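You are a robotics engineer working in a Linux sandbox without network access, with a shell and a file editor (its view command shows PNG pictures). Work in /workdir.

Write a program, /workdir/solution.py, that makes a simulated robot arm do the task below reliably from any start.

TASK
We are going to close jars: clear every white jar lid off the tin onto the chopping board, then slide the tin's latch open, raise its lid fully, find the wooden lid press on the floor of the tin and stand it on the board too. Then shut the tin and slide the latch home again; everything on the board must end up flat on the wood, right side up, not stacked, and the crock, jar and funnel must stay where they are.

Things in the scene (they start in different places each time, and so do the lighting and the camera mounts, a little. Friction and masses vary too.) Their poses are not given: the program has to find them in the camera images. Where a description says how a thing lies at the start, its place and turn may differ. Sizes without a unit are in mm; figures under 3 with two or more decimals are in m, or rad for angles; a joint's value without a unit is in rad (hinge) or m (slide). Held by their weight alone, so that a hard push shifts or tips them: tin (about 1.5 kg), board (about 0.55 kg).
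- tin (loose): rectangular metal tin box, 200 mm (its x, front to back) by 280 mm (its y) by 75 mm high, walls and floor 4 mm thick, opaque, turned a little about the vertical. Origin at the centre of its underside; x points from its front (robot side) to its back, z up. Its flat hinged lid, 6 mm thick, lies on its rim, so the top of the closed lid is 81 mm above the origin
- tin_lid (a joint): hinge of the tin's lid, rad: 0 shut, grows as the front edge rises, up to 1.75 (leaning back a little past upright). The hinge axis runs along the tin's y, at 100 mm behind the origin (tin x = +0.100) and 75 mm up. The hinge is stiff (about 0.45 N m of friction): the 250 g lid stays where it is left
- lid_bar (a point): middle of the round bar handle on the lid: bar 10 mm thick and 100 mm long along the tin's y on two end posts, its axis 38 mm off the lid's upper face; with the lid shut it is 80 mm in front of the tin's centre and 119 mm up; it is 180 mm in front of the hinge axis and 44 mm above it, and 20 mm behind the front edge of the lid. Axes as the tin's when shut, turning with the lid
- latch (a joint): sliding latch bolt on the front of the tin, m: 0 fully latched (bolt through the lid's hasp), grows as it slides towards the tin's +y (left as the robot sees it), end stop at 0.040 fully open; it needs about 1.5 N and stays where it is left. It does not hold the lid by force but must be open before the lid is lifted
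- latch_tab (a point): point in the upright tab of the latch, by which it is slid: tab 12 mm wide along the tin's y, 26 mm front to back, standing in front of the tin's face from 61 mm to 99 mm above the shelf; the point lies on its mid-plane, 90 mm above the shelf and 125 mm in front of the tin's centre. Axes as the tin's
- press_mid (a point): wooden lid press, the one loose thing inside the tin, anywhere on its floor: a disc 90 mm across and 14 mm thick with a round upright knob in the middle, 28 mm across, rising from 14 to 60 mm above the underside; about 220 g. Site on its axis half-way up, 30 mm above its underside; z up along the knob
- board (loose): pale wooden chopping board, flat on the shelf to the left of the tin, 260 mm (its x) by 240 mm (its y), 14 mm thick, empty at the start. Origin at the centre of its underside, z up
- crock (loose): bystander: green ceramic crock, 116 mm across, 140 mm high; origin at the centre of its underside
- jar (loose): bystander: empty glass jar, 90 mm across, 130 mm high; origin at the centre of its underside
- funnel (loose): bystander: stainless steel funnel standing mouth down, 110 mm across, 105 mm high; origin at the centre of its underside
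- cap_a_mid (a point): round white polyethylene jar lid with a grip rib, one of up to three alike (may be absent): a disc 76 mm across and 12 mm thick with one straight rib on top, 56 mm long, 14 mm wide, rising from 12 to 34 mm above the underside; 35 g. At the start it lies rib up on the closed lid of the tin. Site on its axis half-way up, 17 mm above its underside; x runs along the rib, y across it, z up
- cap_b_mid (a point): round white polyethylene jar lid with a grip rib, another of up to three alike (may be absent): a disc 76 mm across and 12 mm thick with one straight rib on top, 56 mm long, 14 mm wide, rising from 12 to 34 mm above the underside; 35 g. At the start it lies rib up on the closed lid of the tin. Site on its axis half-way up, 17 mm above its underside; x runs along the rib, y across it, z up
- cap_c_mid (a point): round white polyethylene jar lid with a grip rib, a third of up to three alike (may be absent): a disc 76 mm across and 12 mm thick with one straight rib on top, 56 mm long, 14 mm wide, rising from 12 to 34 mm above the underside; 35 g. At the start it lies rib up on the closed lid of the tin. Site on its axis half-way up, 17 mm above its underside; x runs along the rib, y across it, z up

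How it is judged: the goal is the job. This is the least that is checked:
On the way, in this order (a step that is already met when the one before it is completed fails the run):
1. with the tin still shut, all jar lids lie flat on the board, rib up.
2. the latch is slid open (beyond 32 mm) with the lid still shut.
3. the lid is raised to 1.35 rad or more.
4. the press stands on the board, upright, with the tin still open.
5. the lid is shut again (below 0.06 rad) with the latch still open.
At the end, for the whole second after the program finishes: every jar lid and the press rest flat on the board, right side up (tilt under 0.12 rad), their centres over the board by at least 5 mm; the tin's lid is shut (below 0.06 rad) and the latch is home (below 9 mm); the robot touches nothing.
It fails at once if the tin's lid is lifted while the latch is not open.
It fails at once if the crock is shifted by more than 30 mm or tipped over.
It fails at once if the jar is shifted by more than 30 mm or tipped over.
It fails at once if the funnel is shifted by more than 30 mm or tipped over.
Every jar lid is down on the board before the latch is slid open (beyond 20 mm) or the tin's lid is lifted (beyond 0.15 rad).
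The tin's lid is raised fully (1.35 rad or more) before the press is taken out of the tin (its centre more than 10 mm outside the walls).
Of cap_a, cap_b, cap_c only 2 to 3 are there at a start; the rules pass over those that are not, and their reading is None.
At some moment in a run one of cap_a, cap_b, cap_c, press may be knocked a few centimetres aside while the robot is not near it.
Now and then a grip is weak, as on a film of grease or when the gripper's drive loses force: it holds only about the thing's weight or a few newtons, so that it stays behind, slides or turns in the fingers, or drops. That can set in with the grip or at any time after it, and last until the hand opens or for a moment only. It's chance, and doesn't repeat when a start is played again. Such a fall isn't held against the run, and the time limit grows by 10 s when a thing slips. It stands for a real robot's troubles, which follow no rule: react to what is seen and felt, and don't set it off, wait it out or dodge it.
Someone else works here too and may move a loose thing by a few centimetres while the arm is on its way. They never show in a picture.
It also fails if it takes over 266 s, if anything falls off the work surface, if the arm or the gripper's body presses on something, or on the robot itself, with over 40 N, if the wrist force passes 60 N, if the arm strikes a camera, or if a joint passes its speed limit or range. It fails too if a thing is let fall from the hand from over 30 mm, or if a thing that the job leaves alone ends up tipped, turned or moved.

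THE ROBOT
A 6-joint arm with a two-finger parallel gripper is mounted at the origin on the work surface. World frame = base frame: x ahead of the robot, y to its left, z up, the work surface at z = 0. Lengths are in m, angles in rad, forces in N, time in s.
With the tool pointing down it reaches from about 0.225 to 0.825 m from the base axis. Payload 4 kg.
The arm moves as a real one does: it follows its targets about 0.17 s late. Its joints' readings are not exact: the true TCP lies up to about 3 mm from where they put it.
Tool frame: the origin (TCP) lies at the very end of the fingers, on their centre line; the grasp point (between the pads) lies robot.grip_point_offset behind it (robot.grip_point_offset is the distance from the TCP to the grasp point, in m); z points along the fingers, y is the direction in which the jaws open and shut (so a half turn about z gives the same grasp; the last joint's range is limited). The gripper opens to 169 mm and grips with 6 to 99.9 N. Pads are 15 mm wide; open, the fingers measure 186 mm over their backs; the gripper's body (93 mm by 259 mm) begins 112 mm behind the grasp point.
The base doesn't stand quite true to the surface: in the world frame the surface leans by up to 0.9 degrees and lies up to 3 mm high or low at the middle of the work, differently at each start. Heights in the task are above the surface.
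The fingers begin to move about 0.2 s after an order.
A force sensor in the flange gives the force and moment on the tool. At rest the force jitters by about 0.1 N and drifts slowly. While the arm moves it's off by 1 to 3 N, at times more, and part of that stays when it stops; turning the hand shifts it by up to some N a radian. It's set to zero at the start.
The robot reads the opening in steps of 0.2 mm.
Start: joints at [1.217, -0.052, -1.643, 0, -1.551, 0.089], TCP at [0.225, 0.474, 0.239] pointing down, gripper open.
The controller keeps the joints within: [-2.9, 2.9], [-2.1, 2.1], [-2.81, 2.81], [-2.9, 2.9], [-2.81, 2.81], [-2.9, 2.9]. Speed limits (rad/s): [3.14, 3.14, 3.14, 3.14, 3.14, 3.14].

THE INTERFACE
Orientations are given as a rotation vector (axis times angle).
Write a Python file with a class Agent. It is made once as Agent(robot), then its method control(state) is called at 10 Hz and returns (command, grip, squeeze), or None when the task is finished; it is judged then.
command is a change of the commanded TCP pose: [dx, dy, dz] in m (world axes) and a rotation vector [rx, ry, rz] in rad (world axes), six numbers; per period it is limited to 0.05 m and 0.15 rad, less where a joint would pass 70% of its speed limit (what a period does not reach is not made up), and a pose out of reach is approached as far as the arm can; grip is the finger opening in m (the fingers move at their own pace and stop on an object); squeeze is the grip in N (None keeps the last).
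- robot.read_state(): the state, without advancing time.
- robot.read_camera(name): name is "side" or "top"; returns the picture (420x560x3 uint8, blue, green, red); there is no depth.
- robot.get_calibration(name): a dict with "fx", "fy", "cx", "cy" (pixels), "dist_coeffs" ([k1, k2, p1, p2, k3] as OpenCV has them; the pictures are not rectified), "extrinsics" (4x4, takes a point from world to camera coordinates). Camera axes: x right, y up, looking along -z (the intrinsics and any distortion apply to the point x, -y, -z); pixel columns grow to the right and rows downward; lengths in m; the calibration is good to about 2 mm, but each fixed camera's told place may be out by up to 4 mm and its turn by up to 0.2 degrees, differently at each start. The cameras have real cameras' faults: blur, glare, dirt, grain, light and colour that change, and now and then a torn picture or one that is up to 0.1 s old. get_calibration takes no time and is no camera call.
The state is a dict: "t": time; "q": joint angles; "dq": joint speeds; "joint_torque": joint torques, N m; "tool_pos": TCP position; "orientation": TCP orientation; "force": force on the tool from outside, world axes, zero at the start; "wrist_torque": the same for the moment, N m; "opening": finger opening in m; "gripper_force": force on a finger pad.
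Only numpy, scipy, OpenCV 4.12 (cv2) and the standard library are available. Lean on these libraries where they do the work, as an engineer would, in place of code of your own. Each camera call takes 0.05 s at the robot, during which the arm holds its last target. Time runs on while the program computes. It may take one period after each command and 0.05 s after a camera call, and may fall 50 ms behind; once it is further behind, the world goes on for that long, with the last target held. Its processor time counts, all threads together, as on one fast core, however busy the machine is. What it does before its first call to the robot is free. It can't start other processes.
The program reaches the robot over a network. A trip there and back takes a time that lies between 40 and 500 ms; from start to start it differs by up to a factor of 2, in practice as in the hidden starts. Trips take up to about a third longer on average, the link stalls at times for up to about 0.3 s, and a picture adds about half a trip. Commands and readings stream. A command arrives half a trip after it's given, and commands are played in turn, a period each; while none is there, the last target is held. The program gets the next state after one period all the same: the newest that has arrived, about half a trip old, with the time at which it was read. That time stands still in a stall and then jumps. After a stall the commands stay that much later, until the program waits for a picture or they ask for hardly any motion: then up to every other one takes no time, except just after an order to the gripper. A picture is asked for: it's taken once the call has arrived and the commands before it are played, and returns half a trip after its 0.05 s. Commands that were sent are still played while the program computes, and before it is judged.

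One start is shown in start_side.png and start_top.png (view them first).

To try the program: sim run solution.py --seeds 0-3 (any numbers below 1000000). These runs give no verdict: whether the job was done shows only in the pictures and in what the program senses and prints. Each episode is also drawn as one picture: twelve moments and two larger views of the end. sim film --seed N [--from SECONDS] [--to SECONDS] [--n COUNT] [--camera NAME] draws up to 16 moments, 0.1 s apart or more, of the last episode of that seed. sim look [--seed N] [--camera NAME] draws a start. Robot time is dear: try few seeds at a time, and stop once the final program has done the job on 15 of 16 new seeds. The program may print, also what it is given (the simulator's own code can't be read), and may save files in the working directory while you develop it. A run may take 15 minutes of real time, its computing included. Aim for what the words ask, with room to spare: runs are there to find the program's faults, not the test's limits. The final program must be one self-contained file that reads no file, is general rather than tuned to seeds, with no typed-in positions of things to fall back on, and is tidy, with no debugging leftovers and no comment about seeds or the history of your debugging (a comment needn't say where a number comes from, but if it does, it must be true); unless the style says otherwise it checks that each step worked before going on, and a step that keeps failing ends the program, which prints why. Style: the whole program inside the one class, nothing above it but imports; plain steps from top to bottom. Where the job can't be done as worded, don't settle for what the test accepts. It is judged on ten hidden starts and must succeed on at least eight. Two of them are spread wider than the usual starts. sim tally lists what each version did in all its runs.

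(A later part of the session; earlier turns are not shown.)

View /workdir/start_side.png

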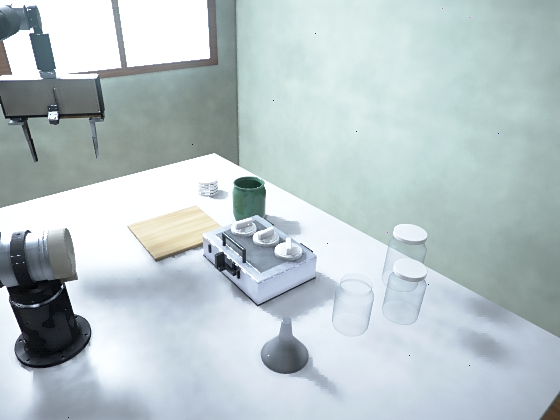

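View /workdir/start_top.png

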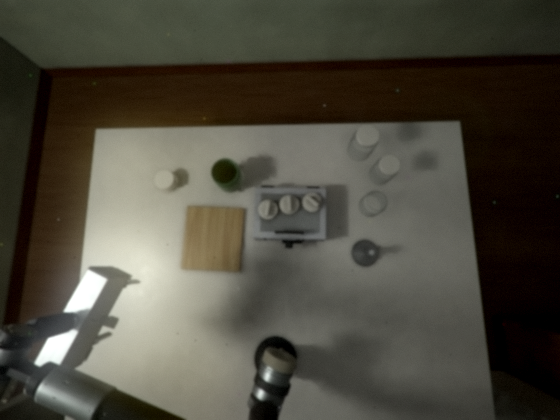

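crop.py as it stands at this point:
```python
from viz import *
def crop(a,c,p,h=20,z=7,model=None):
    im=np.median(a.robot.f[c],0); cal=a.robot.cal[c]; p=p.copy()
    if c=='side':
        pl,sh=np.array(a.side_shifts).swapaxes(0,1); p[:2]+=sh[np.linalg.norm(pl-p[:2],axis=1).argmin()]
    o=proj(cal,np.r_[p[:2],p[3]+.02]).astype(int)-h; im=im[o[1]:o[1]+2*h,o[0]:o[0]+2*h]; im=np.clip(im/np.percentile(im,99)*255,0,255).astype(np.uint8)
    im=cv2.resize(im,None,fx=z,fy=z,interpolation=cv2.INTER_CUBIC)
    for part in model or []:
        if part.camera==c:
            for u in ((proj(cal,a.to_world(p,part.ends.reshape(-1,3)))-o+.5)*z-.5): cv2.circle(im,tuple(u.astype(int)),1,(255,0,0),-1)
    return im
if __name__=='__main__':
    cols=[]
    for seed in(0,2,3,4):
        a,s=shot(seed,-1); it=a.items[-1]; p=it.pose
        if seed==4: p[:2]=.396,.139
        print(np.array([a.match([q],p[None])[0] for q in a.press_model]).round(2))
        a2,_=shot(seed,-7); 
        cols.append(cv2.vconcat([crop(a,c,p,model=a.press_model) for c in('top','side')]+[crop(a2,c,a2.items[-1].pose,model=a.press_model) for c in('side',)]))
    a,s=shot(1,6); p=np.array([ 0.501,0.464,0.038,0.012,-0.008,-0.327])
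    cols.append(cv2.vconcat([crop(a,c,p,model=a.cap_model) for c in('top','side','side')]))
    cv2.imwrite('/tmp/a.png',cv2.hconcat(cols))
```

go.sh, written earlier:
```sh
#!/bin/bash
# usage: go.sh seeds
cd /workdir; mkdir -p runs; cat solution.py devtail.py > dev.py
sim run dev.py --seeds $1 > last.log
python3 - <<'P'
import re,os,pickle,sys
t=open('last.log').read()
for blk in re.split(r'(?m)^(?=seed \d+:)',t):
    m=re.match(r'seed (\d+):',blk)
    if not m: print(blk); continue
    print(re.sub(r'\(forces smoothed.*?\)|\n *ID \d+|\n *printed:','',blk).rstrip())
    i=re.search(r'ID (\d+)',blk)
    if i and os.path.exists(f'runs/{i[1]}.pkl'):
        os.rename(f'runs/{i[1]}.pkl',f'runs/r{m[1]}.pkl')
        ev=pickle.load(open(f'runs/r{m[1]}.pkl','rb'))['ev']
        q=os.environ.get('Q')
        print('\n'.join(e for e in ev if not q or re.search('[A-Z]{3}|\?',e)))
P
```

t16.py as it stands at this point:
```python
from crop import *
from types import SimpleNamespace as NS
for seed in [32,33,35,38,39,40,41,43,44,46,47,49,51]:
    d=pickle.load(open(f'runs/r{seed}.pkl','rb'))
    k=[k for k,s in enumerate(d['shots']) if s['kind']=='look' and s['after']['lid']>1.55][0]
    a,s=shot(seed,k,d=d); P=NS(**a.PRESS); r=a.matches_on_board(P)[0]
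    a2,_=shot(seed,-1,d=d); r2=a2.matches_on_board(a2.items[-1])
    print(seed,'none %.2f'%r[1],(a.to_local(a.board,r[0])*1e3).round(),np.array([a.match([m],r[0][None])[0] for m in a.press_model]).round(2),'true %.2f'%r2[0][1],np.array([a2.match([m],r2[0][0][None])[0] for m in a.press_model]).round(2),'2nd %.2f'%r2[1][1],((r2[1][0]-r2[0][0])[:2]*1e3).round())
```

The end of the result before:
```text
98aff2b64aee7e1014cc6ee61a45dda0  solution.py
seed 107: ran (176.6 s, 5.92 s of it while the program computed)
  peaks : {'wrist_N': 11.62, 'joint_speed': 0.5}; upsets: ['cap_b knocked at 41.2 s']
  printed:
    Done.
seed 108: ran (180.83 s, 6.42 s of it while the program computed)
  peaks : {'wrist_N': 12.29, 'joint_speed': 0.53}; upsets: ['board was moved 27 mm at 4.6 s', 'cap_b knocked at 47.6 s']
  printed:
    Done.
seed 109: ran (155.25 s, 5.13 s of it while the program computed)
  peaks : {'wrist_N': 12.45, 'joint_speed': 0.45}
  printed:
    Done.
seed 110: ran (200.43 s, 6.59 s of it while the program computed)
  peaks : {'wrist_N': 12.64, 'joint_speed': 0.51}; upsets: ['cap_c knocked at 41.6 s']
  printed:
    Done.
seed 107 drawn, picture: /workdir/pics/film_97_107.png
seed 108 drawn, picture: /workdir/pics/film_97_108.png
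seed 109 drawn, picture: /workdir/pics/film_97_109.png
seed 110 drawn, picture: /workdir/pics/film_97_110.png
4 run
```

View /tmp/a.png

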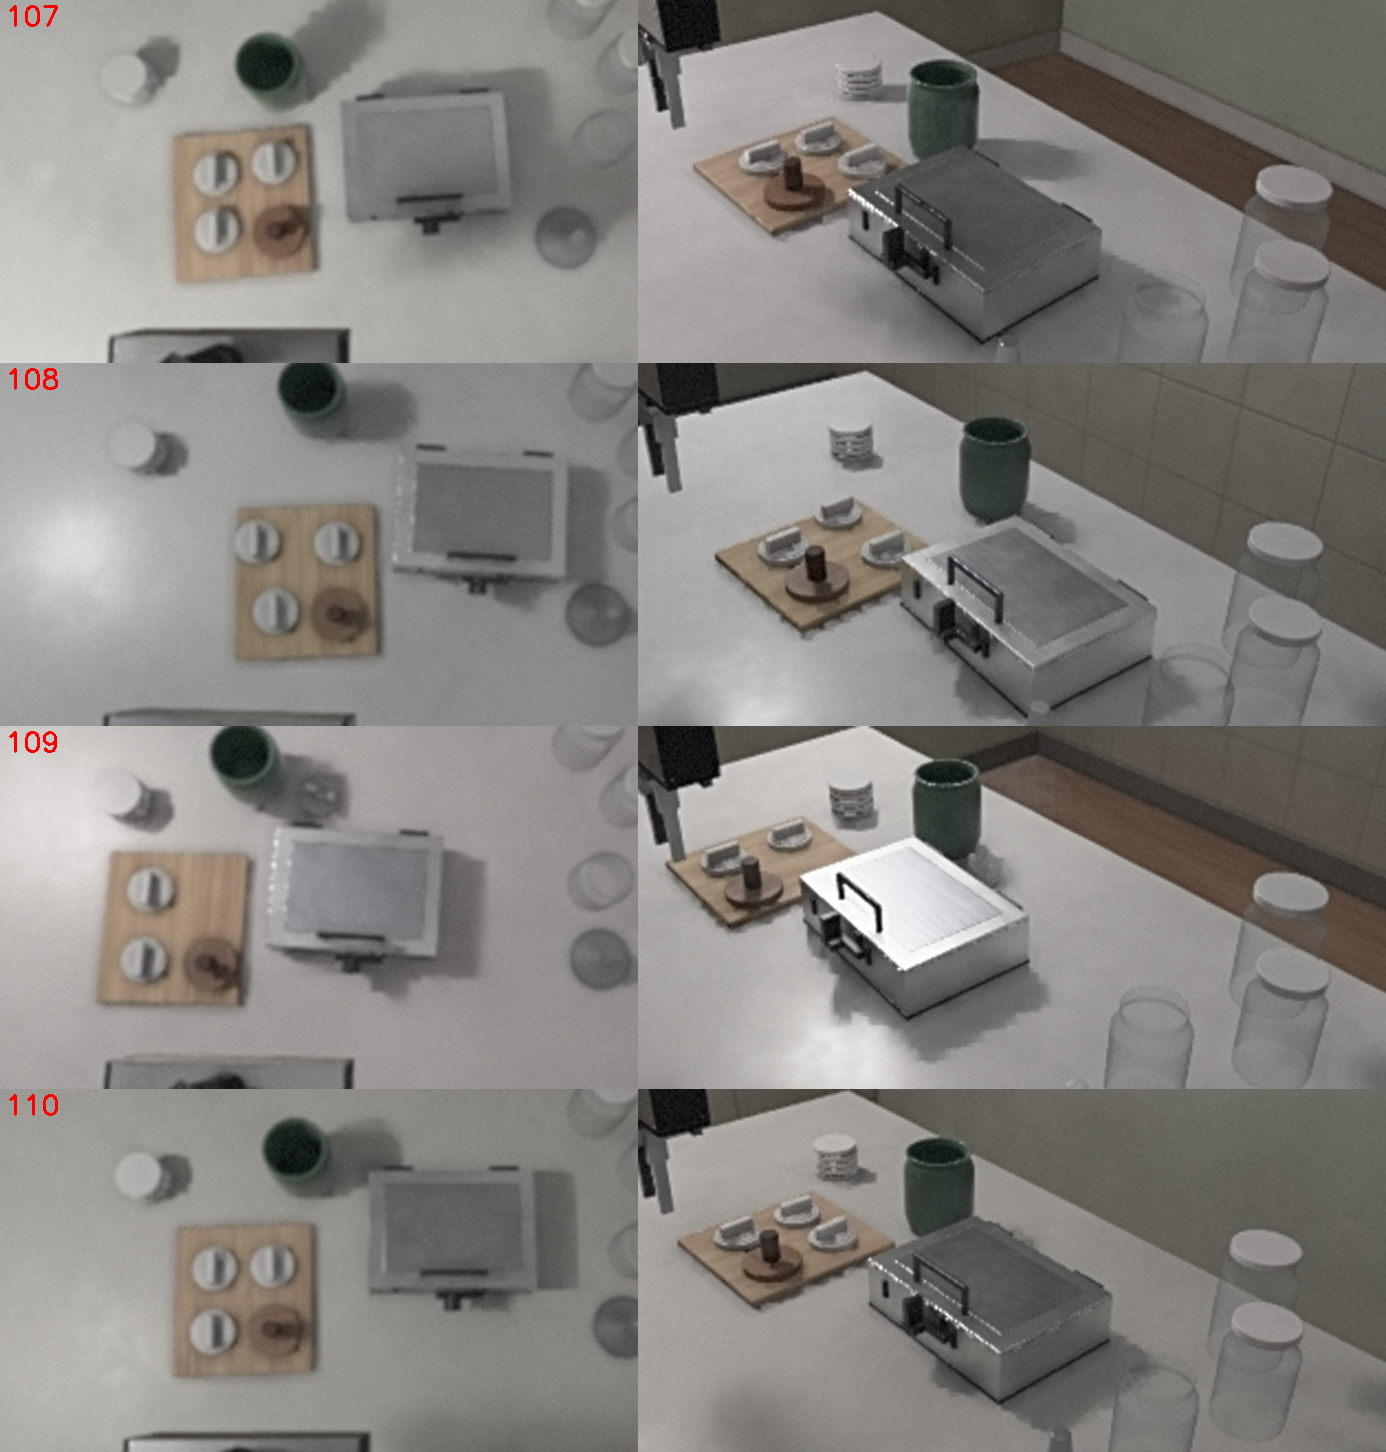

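```bash
cd /workdir && cat > survtail.py <<'EOF'

_Dev = Agent
class Agent(_Dev):
    def job(s):
        yield from s.survey()
        yield from s.look()
EOF
X=survtail.py ./go.sh 109; cat > t17.py <<'EOF'
from crop import *
from types import SimpleNamespace as NS
a,s=shot(109,0); tiles=[]
for p,sc in a.matches_at_tin(NS(**a.CAP))[:5]:
    print((a.to_local(a.tin,p)*1e3).round(),round(sc,2),np.array([a.match([m],p[None])[0] for m in a.cap_model]).round(2))
    tiles.append(cv2.vconcat([crop(a,c,p,model=a.cap_model[:2]) for c in('top','side')]))
print(a.side_shifts)
A=cv2.hconcat(tiles); B=cv2.resize(cv2.hconcat([draw(a,c,over=False) for c in('top','side')]),(1400,455))
cv2.imwrite('/tmp/a.png',cv2.vconcat([A,B]))
EOF
python3 t17.py
```

View /tmp/a.png

```text

seed 109: ran (7.62 s, 1.26 s of it while the program computed)
  peaks : {'wrist_N': 1.68, 'joint_speed': 0.19}
    Done.
seed 109 drawn, picture: /workdir/pics/film_98_109.png
1 run
2.2 survey 0 tin (545 30 -4 0) board (473 340 -0 0) lid 0.00 latch -2 c(576 -53 30 81) c(587 30 58 81)
6.2 look 1 tin (545 30 -2 0) board (473 340 -0 0) lid 0.00 latch 1 c(577 -55 17 81) c(589 28 54 81)
[ 37. -81.] 0.42 [0.59 0.28 0.4  0.44 0.3 ]
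[42.  2.] 0.37 [0.57 0.29 0.25 0.16 0.39]
[30. 86.] 0.23 [0.11 0.31 0.23 0.33 0.28]
[66. 54.] 0.19 [0.06 0.22 0.31 0.36 0.08]
[-35.  22.] 0.19 [0.28 0.13 0.18 0.19 0.03]
[(array([0.545, 0.03 ]), array([0.003, 0.018])), (array([0.473, 0.34 ]), array([0.   , 0.007]))]
```

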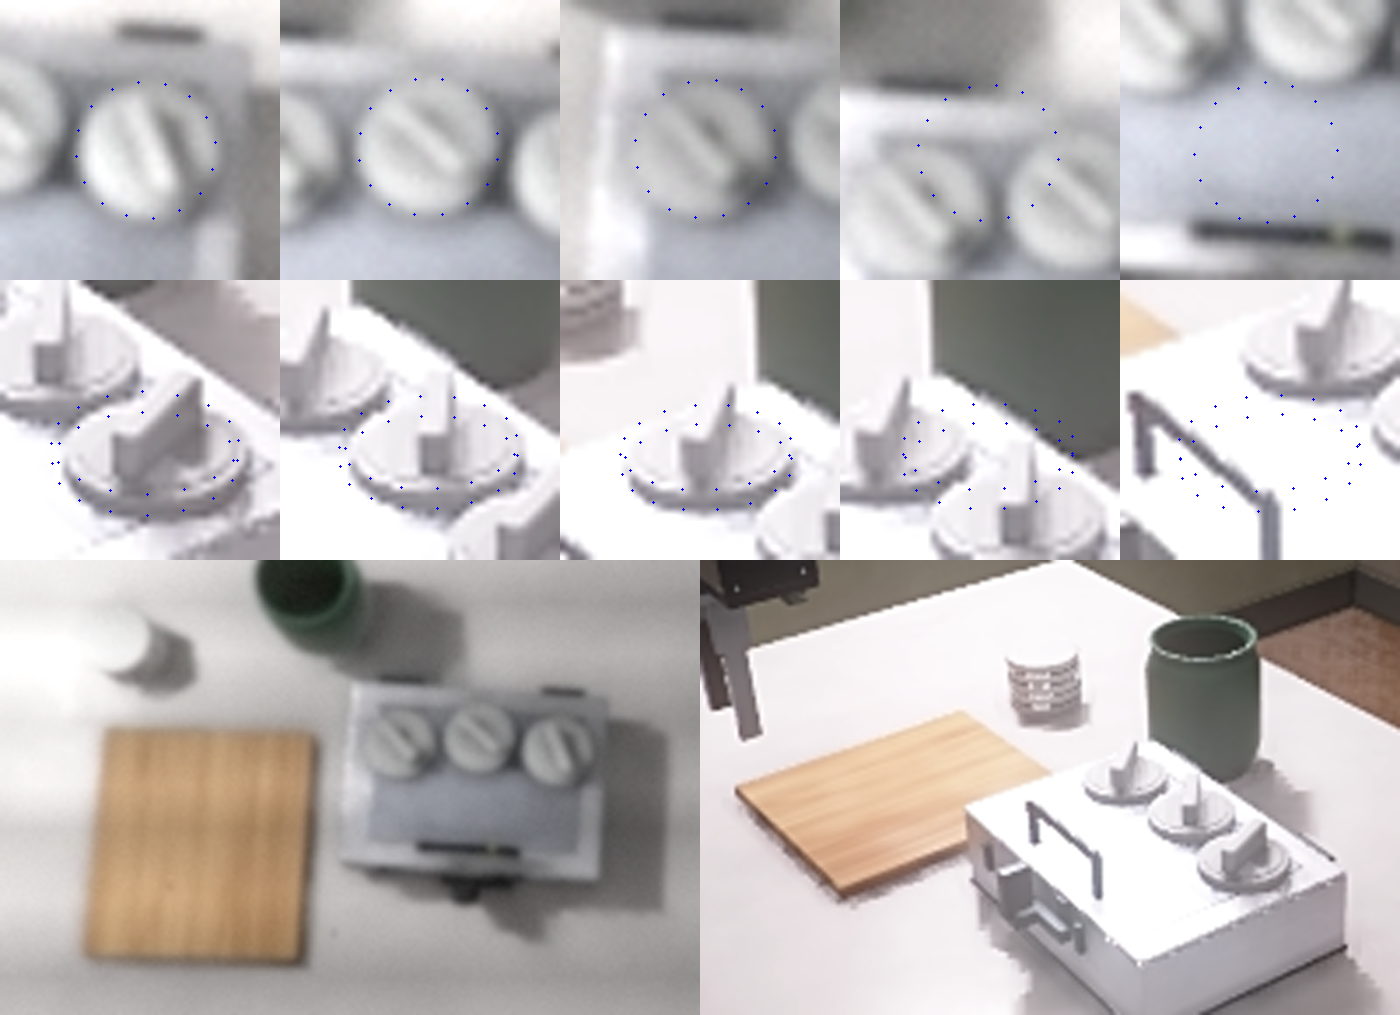

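```bash
cd /workdir && cat probe.py lib.py | head -60; cat > t18.py <<'EOF'
from crop import *
from types import SimpleNamespace as NS
def V(m,**k): return NS(**{**vars(m),**k})
def cases():
    for i in range(32):
        a=start(i); a.find_tin_and_board(); yield i,a,2+(i in three)
    for seed in [32,33,35,38,39,40,41,42,43,44,45,46,47,49,50,51,52,103,109]:
        a,s=shot(seed,0); yield seed,a,(3 if seed==109 else len(a.items))
if __name__=='__main__':
  R=[]
  for seed,a,n in cases():
    M=a.cap_model; parts=M+[V(M[0],signed=M[0].signed&False),V(M[0],plane='warm')]
    r=a.matches_at_tin(NS(**a.CAP))
    for j,(p,sc) in enumerate(r[:6]):
        side=[m for m in M if m.camera=='side']; q,ss=a.search(side,p,.012,.2)
        R.append([seed,j<n,sc,*[a.match([m],p[None])[0] for m in parts],ss,*((q-p)[:2]*1e3)])
  R=np.array(R,float); np.save('/tmp/R.npy',R); T,Fa=R[R[:,1]==1],R[R[:,1]==0]
  print('score ring sidedisc ribtop ribside ribends unsigned warm sidefree dx dy')
  for q in(0,5,50): print('T',q,np.percentile(T[:,2:],q,axis=0).round(2))
  for q in(50,95,100): print('F',q,np.percentile(Fa[:,2:],q,axis=0).round(2))
  print(T[T[:,2].argsort()[:8]].round(2))
EOF
python3 t18.py
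```

```text
import numpy as np, time, pickle, os
class Agent:
    def __init__(s, robot):
        s.r=robot
    def control(s, st):
        r=s.r
        d=dict(cal={c:r.get_calibration(c) for c in('side','top')},st=st,im={'side':[],'top':[]})
        for k in range(2):
            for c in ('side','top'):
                d['im'][c].append(r.read_camera(c))
        name=f'{time.time_ns()}'
        print('ID',name,r.read_state()['t'],st['tool_pos'])
        pickle.dump(d,open(f'/workdir/data/{name}.pkl','wb'))
        return None
import numpy as np, cv2, pickle
def load(i): return pickle.load(open(f'/workdir/data/s{i}.pkl','rb'))
def proj(cal,P):
    P=np.asarray(P,float); E=cal['extrinsics']; c=P@E[:3,:3].T+E[:3,3]
    x=c[...,0]/-c[...,2]; y=c[...,1]/c[...,2]; k=cal['dist_coeffs']; r=x*x+y*y; f=1+k[0]*r+k[1]*r*r
    return np.stack([cal['fx']*x*f+cal['cx'],cal['fy']*y*f+cal['cy']],-1)
def back(cal,uv,z):
    E=cal['extrinsics']; K=np.array([[cal['fx'],0,cal['cx']],[0,cal['fy'],cal['cy']],[0,0,1]])
    n=cv2.undistortPoints(np.array(uv,float).reshape(-1,1,2),K,cal['dist_coeffs']).reshape(-1,2)
    d=np.c_[n[:,0],-n[:,1],-np.ones(len(n))]@E[:3,:3]; o=-E[:3,:3].T@E[:3,3]
    return o+d*((z-o[2])/d[:,2])[:,None]
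def warp(cal,im,P):
    uv=proj(cal,P).astype(np.float32); return cv2.remap(im,uv[...,0],uv[...,1],cv2.INTER_CUBIC)
score ring sidedisc ribtop ribside ribends unsigned warm sidefree dx dy
T 0 [  0.23   0.11   0.17   0.15   0.16  -0.02   0.14  -0.4    0.3   -9.   -15.5 ]
T 5 [  0.42   0.49   0.29   0.24   0.32   0.07   0.49  -0.17   0.36  -5.2  -11.3 ]
T 50 [ 0.52  0.67  0.46  0.38  0.59  0.27  0.67  0.13  0.5   0.   -2.  ]
F 50 [ 0.2   0.12  0.22  0.33  0.29  0.1   0.18 -0.09  0.27  0.5   0.5 ]
F 95 [ 0.25  0.34  0.3   0.62  0.58  0.28  0.35  0.01  0.35 13.5  15.5 ]
F 100 [ 0.27  0.44  0.34  0.76  0.7   0.46  0.48  0.06  0.36 19.   19.  ]
[[109.     1.     0.23   0.11   0.31   0.23   0.33   0.28   0.14   0.15   0.37  -1.    -4.  ]
 [109.     1.     0.37   0.57   0.29   0.25   0.16   0.39   0.57   0.16   0.35   0.5   -7.  ]
 [ 44.     1.     0.39   0.61   0.26   0.3    0.46   0.06   0.61   0.21   0.42  -1.5   -8.  ]
 [ 50.     1.     0.39   0.35   0.38   0.56   0.37   0.31   0.48   0.2    0.47  -5.5  -10.  ]
 [ 18.     1.     0.4    0.75   0.17   0.36   0.29   0.15   0.75   0.3    0.3   -1.   -12.5 ]
 [  0.     1.     0.41   0.52   0.44   0.18   0.48   0.23   0.52   0.09   0.44   3.     3.  ]
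 [ 32.     1.     0.42   0.54   0.34   0.26   0.51   0.47   0.54  -0.05   0.41   2.     0.5 ]
 [ 11.     1.     0.42   0.49   0.29   0.54   0.5    0.24   0.49   0.16   0.43  -1.5   -6.5 ]]
```

```bash
cd /workdir && md5sum solution.py && sim run probe.py --seeds 200-223 > probe2.log; python3 - <<'EOF'
import re,os
t=open('probe2.log').read()
for s,i in re.findall(r'seed (\d+): ran.*?ID (\d+)',t,re.S): os.rename(f'data/{i}.pkl',f'data/s{s}.pkl')
print(t[:300]); print(len([f for f in os.listdir('data') if f.startswith('s2') and len(f)==8]))
EOF
cat > t19.py <<'EOF'
from crop import *
from types import SimpleNamespace as NS
tiles=[]
for i in range(200,224):
    a=start(i); ok=a.find_tin_and_board(); r=a.matches_at_tin(NS(**a.CAP)); j,js=a.search(a.tin_model(),a.tin,.012,.04)
    print(i,ok,(a.tin[:3]*1e3).round(),((j-a.tin)*1e3)[:3].round(),round(js,2),[(s*1e3).round() for _,s in a.side_shifts],'lid %.2f'%a.measure_lid(),round(a.latch*1e3),np.array([s for _,s in r[:4]]).round(2))
    p=a.tin+[0,0,0,.06,0,0]; t=cv2.hconcat([crop(a,'top',p,h=44,z=2),crop(a,'side',p,h=44,z=2)]); cv2.putText(t,str(i),(3,16),0,.6,(0,0,255),2); tiles.append(t)
cv2.imwrite('/tmp/a.png',cv2.vconcat([cv2.hconcat(tiles[i:i+4]) for i in range(0,24,4)]))
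EOF
python3 t19.py
```

View /tmp/a.png

```text
98aff2b64aee7e1014cc6ee61a45dda0  solution.py
seed 200: ran (2.04 s)
  peaks (forces smoothed over 0.04 s; joint_speed as a share of its limit): {'wrist_N': 0.02, 'joint_speed': 0.0}
  printed:
    ID 1799220607766937336 0.7 [0.22409128 0.47396861 0.23716741]
seed 201: ran (2.13 s)
  peaks (forces smoothed over 0.04 s; joint_speed as a share of
24
200 True [ 560. -162.  -90.] [ 0.  0. 10.] 0.67 [array([ 7., 14.]), array([5., 7.])] lid 0.00 0 [0.56 0.51 0.49 0.22]
201 True [ 608. -124.   15.] [ 0.  0. 10.] 0.66 [array([1., 1.]), array([4., 4.])] lid 0.00 -1 [0.55 0.52 0.18 0.17]
202 True [560. -38.  45.] [0. 0. 0.] 0.7 [array([1., 5.]), array([6., 8.])] lid 0.00 0 [0.62 0.53 0.26 0.25]
203 True [577. -38. -70.] [ 0.  0. 10.] 0.67 [array([6., 3.]), array([ 6., -3.])] lid 0.00 2 [0.54 0.53 0.51 0.22]
204 True [599. -98. -65.] [0. 0. 5.] 0.61 [array([-2.,  2.]), array([1., 7.])] lid 0.00 -4 [0.55 0.52 0.23 0.22]
205 True [ 542. -194.  -80.] [0. 0. 5.] 0.69 [array([-1.,  3.]), array([-1., -1.])] lid 0.00 4 [0.53 0.52 0.46 0.21]
206 True [572.  -2. -45.] [0. 0. 5.] 0.63 [array([-0., -3.]), array([ 1., -6.])] lid 0.00 -3 [0.52 0.48 0.46 0.25]
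207 True [ 587. -109.   20.] [ 0.  0. -5.] 0.49 [array([4., 8.]), array([2., 6.])] lid 0.01 3 [0.56 0.51 0.17 0.17]
208 True [ 602. -145.   10.] [0. 0. 5.] 0.59 [array([5., 4.]), array([9., 9.])] lid 0.00 0 [0.58 0.57 0.56 0.26]
209 True [ 563. -124. -120.] [0. 0. 5.] 0.65 [array([8., 9.]), array([ 6., 12.])] lid 0.00 -5 [0.46 0.4  0.35 0.21]
210 True [604. -66.  30.] [ 0.  0. 10.] 0.7 [array([ 0., 15.]), array([-2., 13.])] lid 0.00 3 [0.57 0.57 0.25 0.21]
211 True [ 512. -189.   25.] [0. 0. 5.] 0.67 [array([5., 6.]), array([7., 7.])] lid 0.00 1 [0.52 0.45 0.17 0.15]
212 True [ 584. -194.   55.] [ 0.  0. 15.] 0.67 [array([0., 5.]), array([-4., -5.])] lid 0.00 0 [0.55 0.52 0.24 0.16]
213 True [566.   8. -40.] [ 0.  0. 10.] 0.65 [array([0., 2.]), array([-1., -6.])] lid 0.00 -2 [0.48 0.48 0.38 0.2 ]
214 True [544.   1.  90.] [0. 0. 5.] 0.71 [array([ 5., 16.]), array([ 7., 22.])] lid 0.00 -1 [0.52 0.46 0.41 0.22]
215 True [ 534. -139.   85.] [0. 0. 0.] 0.73 [array([ 7., 10.]), array([ 4., 12.])] lid 0.00 2 [0.55 0.52 0.47 0.22]
216 True [ 548. -152.   30.] [ 0.  0. -5.] 0.7 [array([ 1., -1.]), array([-2., -6.])] lid 0.00 0 [0.58 0.43 0.2  0.17]
217 True [578. -24.  30.] [0. 0. 5.] 0.66 [array([-1.,  3.]), array([-3., -4.])] lid 0.00 2 [0.51 0.49 0.48 0.22]
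218 True [570. -50.  30.] [0. 0. 5.] 0.64 [array([-2., 10.]), array([-2.,  8.])] lid 0.00 0 [0.54 0.53 0.2  0.19]
219 True [ 567. -136.  120.] [0. 0. 0.] 0.66 [array([-1., -6.]), array([ 5., -5.])] lid 0.00 0 [0.56 0.53 0.2  0.19]
220 True [ 554. -160.  105.] [ 0.  0. -5.] 0.72 [array([-6., -8.]), array([-4., -7.])] lid 0.00 3 [0.55 0.47 0.28 0.21]
221 True [555.  -8.  40.] [0. 0. 0.] 0.79 [array([ 2., -3.]), array([ -1., -12.])] lid 0.00 -2 [0.53 0.52 0.28 0.24]
222 True [ 516. -176.   85.] [0. 0. 5.] 0.66 [array([-3.,  2.]), array([-2., -5.])] lid 0.00 -2 [0.6  0.57 0.48 0.24]
223 True [ 561. -103.  -40.] [0. 0. 5.] 0.76 [array([-1.,  1.]), array([-4., -4.])] lid 0.00 -2 [0.54 0.5  0.27 0.24]
```

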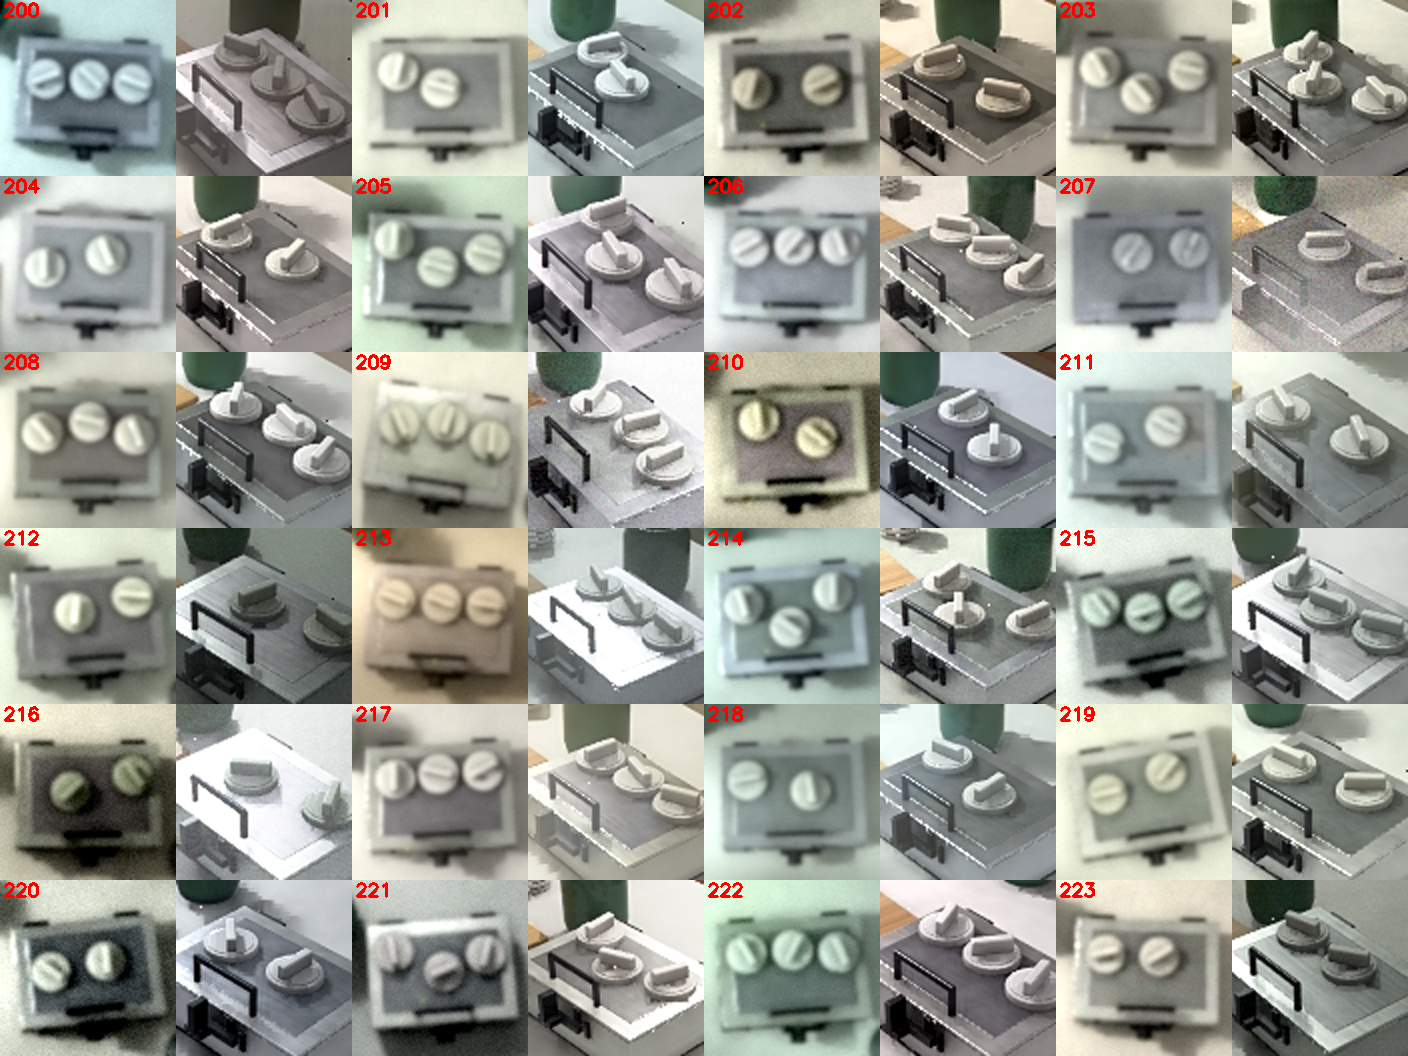

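```bash
cd /workdir && cat > t20.py <<'EOF'
from crop import *
from types import SimpleNamespace as NS
import os
def step(c,signed=True): return [(*p,*q,signed,0) for p,q in zip(c,c[1:])]
def edge(c): return step(c,False)
def arc(r,z,s=0.,e=2*np.pi): return [(r*np.cos(t),r*np.sin(t),z) for t in np.linspace(s,e,round(abs(e-s)/.4)+1)]
def part(cam,w,rows,plane='bright',circular=True):
    rows=np.float32(rows); return NS(camera=cam,plane=plane,circular=circular,signed=rows[:,6]>0,ends=np.stack([rows[:,:3],rows[:,3:6]])/1000,offset=rows[:,7:],weights=np.full(len(rows),w/len(rows),np.float32))
def W(m,k): return NS(**{**vars(m),'weights':m.weights/m.weights.sum()*k})
far,near=(-.5,2.6),(2.7,5.7)
N2=dict(zip(range(200,224),[3,2,2,3,2,3,3,2,3,3,2,2,2,3,3,3,2,3,2,2,2,3,3,2]))
def cases():
    out=[]
    for i in list(range(32))+list(N2):
        a=start(i); a.find_tin_and_board(); out.append((i,a,N2.get(i,2+(i in three))))
    for seed in [32,33,35,38,39,40,41,42,43,44,45,46,47,49,50,51,52,103,109]:
        d=pickle.load(open(f'runs/r{seed}.pkl','rb'))
        a,s=shot(seed,0,d=d); out.append((seed,a,(3 if seed==109 else len(a.items))))
        ks=[k for k,s in enumerate(d['shots']) if s['kind']=='look' and s['after']['lid']<.1 and all(i.pose[3]!=.081 or not i.seen for i in s['after']['items'])]
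        if ks: out.append((seed+.5,shot(seed,ks[0],d=d)[0],0))
    return out
if __name__=='__main__':
  C=cases(); M=C[0][1].cap_model
  bank=dict(ring=part('top',1,step(arc(38,10))),ring34=part('top',1,step(arc(34,10))),halo=part('top',1,step(arc(46,2)[::-1])),uns=part('top',1,edge(arc(38,10))),
    shad=part('top',1,step(arc(38,10,3.3,6.2))),lit=part('top',1,edge(arc(38,10,0,3.1))),warm=part('top',1,step(arc(38,10)),'warm'),warmu=part('top',1,edge(arc(38,10)),'warm'),
    sdisc=M[1],sfar=part('side',1,edge(arc(38,12,*far))),snear12=part('side',1,step(arc(38,12,*near))),snear12u=part('side',1,edge(arc(38,12,*near))),snear1u=part('side',1,edge(arc(38,1,*near))),snear1=part('side',1,step(arc(38,1,*near))),
    snearsh=part('side',1,step(arc(42,0,*near)[::-1])),ribtop=M[2],ribside=M[3],ribends=M[4])
  R=[]
  for seed,a,n in C:
    r=a.matches_at_tin(NS(**a.CAP))
    for j,(p,sc) in enumerate(r[:6]):
        q,ss=a.search([m for m in M if m.camera=='side'],p,.008,.2)
        R.append([seed,j<n,sc,*[a.match([m],(p if m.camera=='top' else q)[None])[0] for m in bank.values()]])
  R=np.array(R,float); T,Fa=R[R[:,1]==1],R[R[:,1]==0]; names=['score']+list(bank); hard=T[T[:,2].argsort()[:5]]; print(hard[:,0],len(T),len(Fa))
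  for k,nm in enumerate(names): print('%-9s T %s F %s hard %s'%(nm,np.percentile(T[:,2+k],[0,5,50]).round(2),np.percentile(Fa[:,2+k],[50,95,100]).round(2),hard[:,2+k].round(2)))
  from scipy.optimize import minimize
  X=R[:,3:]; y=R[:,1]*2-1
  r=minimize(lambda w:np.exp(-y*(X@w[:-1]/w[:-1].sum()-w[-1])*30).sum()+0.3*(w[:-1]**2).sum()/w[:-1].sum()**2*10,np.r_[np.ones(X.shape[1]),.3],bounds=[(0,None)]*(X.shape[1]+1))
  w=r.x[:-1]/r.x[:-1].sum(); print(dict(zip(bank,w.round(2).tolist()))); s=X@w; print(np.sort(s[y>0])[:5],np.sort(s[y<0])[-5:])
EOF
python3 t20.py
```

```text
[109. 221. 209. 109. 213.] 185 355
score     T [0.23 0.41 0.52] F [0.19 0.25 0.28] hard [0.23 0.28 0.35 0.37 0.38]
ring      T [0.11 0.49 0.67] F [0.12 0.33 0.44] hard [0.11 0.19 0.2  0.57 0.49]
ring34    T [-0.07  0.4   0.59] F [0.1  0.28 0.39] hard [ 0.24 -0.07  0.3   0.55  0.42]
halo      T [-0.68 -0.54 -0.25] F [-0.25 -0.01  0.11] hard [ 0.45 -0.68  0.27  0.01  0.1 ]
uns       T [0.14 0.49 0.67] F [0.18 0.34 0.48] hard [0.14 0.3  0.24 0.57 0.49]
shad      T [-0.04  0.3   0.66] F [0.16 0.52 0.64] hard [0.22 0.15 0.3  0.49 0.5 ]
lit       T [0.1  0.53 0.72] F [0.18 0.38 0.51] hard [0.1  0.29 0.24 0.63 0.47]
warm      T [-0.4  -0.17  0.13] F [-0.08  0.02  0.07] hard [ 0.15  0.05  0.11  0.16 -0.11]
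warmu     T [0.01 0.04 0.15] F [0.04 0.14 0.19] hard [0.15 0.06 0.11 0.16 0.09]
sdisc     T [0.29 0.35 0.49] F [0.24 0.33 0.43] hard [0.37 0.41 0.45 0.4  0.43]
sfar      T [0.13 0.25 0.5 ] F [0.21 0.44 0.54] hard [0.13 0.63 0.6  0.33 0.25]
snear12   T [-0.48 -0.07  0.54] F [-0.11  0.31  0.46] hard [ 0.19  0.47  0.67  0.19 -0.07]
snear12u  T [0.16 0.34 0.59] F [0.23 0.42 0.59] hard [0.41 0.47 0.67 0.35 0.52]
snear1u   T [0.1  0.19 0.44] F [0.22 0.42 0.55] hard [0.63 0.29 0.34 0.58 0.47]
snear1    T [-0.94 -0.86 -0.17] F [-0.08  0.31  0.52] hard [-0.79 -0.26 -0.2  -0.76 -0.76]
snearsh   T [-0.57 -0.4   0.15] F [-0.22  0.2   0.44] hard [0.62 0.08 0.31 0.44 0.38]
ribtop    T [0.15 0.24 0.38] F [0.32 0.64 0.77] hard [0.23 0.25 0.33 0.25 0.26]
ribside   T [0.22 0.33 0.6 ] F [0.35 0.59 0.76] hard [0.33 0.65 0.52 0.22 0.52]
ribends   T [-0.01  0.11  0.31] F [0.14 0.37 0.61] hard [0.42 0.23 0.36 0.37 0.32]
{'ring': 0.24, 'ring34': 0.0, 'halo': 0.01, 'uns': 0.03, 'shad': 0.05, 'lit': 0.09, 'warm': 0.11, 'warmu': 0.0, 'sdisc': 0.0, 'sfar': 0.04, 'snear12': 0.13, 'snear12u': 0.04, 'snear1u': 0.05, 'snear1': 0.0, 'snearsh': 0.14, 'ribtop': 0.0, 'ribside': 0.07, 'ribends': 0.0}
[0.261 0.262 0.285 0.291 0.318] [0.164 0.165 0.184 0.184 0.197]
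```

```bash
cd /workdir && cat > t21.py <<'EOF'
from t20 import *
C=cases(); M=C[0][1].cap_model
cand=[(seed,a,n,a.best_items(NS(**a.CAP),a.places_on(a.tin,a.TIN_HALF,a.TIN_TOP))) for seed,a,n in C]
lab=[[p for p,_ in a.matches_at_tin(NS(**a.CAP))[:n]] for seed,a,n,_ in cand]
def ev(name,top,side,sl,k=.5):
    T=[];F=[]
    for (seed,a,n,r),L in zip(cand,lab):
        for p,_ in r:
            s=k*a.match(top,p[None])[0]+(1-k)*a.search(side,p,sl,0)[1]
            (T if any(np.linalg.norm(p[:2]-q[:2])<.01 for q in L) else F).append((round(float(s),2),seed,*map(int,a.to_local(a.tin,p)*1e3)))
    print(name,'T',[t[:2] for t in sorted(T)[:6]],'\n   F',sorted(F)[::-1][:6])
ring,uns,warm=part('top',1,step(arc(38,10))),part('top',1,edge(arc(38,10))),part('top',1,step(arc(38,10)),'warm')
band=part('side',1,step(arc(38,12,*near))+step(arc(42,0,*near)[::-1])); band2=part('side',1,step(arc(38,12,*near))+step(arc(42,0,*near)[::-1]))
t1=[W(ring,.5),W(uns,.3),W(warm,.2)]; t2=[W(ring,.7),W(warm,.3)]
s1=[W(band,.55),W(M[1],.3),W(M[3],.15)]; s2=[W(band,.6),W(M[1],.4)]
ev('t1s1 8',t1,s1,.008); ev('t1s1 4',t1,s1,.004); ev('t2s1 8',t2,s1,.008); ev('t2s2 8',t2,s2,.008); ev('t2s1 8 .4',t2,s1,.008,.4); ev('t1 band 8',t1,[band],.008,.6)
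EOF
python3 t21.py
```

```text
t1s1 8 T [(0.26, 109), (0.31, 221), (0.34, 213), (0.35, 49), (0.35, 209), (0.37, 213)] 
   F [(0.25, 20, -68, -96), (0.24, 223, 58, 105), (0.24, 221, -68, -97), (0.24, 215, -64, -95), (0.24, 200, -68, -98), (0.23, 42, -71, -99)]
t1s1 4 T [(0.26, 109), (0.26, 221), (0.34, 213), (0.35, 49), (0.35, 209), (0.37, 213)] 
   F [(0.24, 223, 58, 105), (0.23, 12, -69, -101), (0.22, 221, -68, -97), (0.22, 215, -64, -95), (0.22, 42, -71, -99), (0.22, 30, -70, -99)]
t2s1 8 T [(0.26, 109), (0.28, 221), (0.31, 213), (0.32, 213), (0.33, 49), (0.34, 209)] 
   F [(0.23, 20, -68, -96), (0.22, 221, -68, -97), (0.22, 200, -68, -98), (0.21, 223, 58, 105), (0.21, 215, -64, -95), (0.2, 205, -65, -94)]
t2s2 8 T [(0.25, 221), (0.26, 109), (0.3, 213), (0.31, 49), (0.31, 213), (0.35, 4)] 
   F [(0.23, 215, -64, -95), (0.22, 223, 58, 105), (0.22, 221, -68, -97), (0.22, 200, -68, -98), (0.22, 50, -67, -102), (0.22, 20, -68, -96)]
t2s1 8 .4 T [(0.29, 109), (0.3, 213), (0.3, 213), (0.31, 221), (0.32, 49), (0.34, 103)] 
   F [(0.23, 20, -68, -96), (0.22, 223, 58, 105), (0.21, 221, -68, -97), (0.21, 215, -64, -95), (0.21, 200, -68, -98), (0.2, 205, -65, -94)]
t1 band 8 T [(0.25, 109), (0.27, 221), (0.3, 213), (0.34, 209), (0.37, 213), (0.38, 4)] 
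   F [(0.26, 12, -69, -101), (0.25, 223, 58, 105), (0.25, 215, -64, -95), (0.25, 50, -67, -102), (0.25, 35.5, -66, -100), (0.25, 30, -70, -99)]
```

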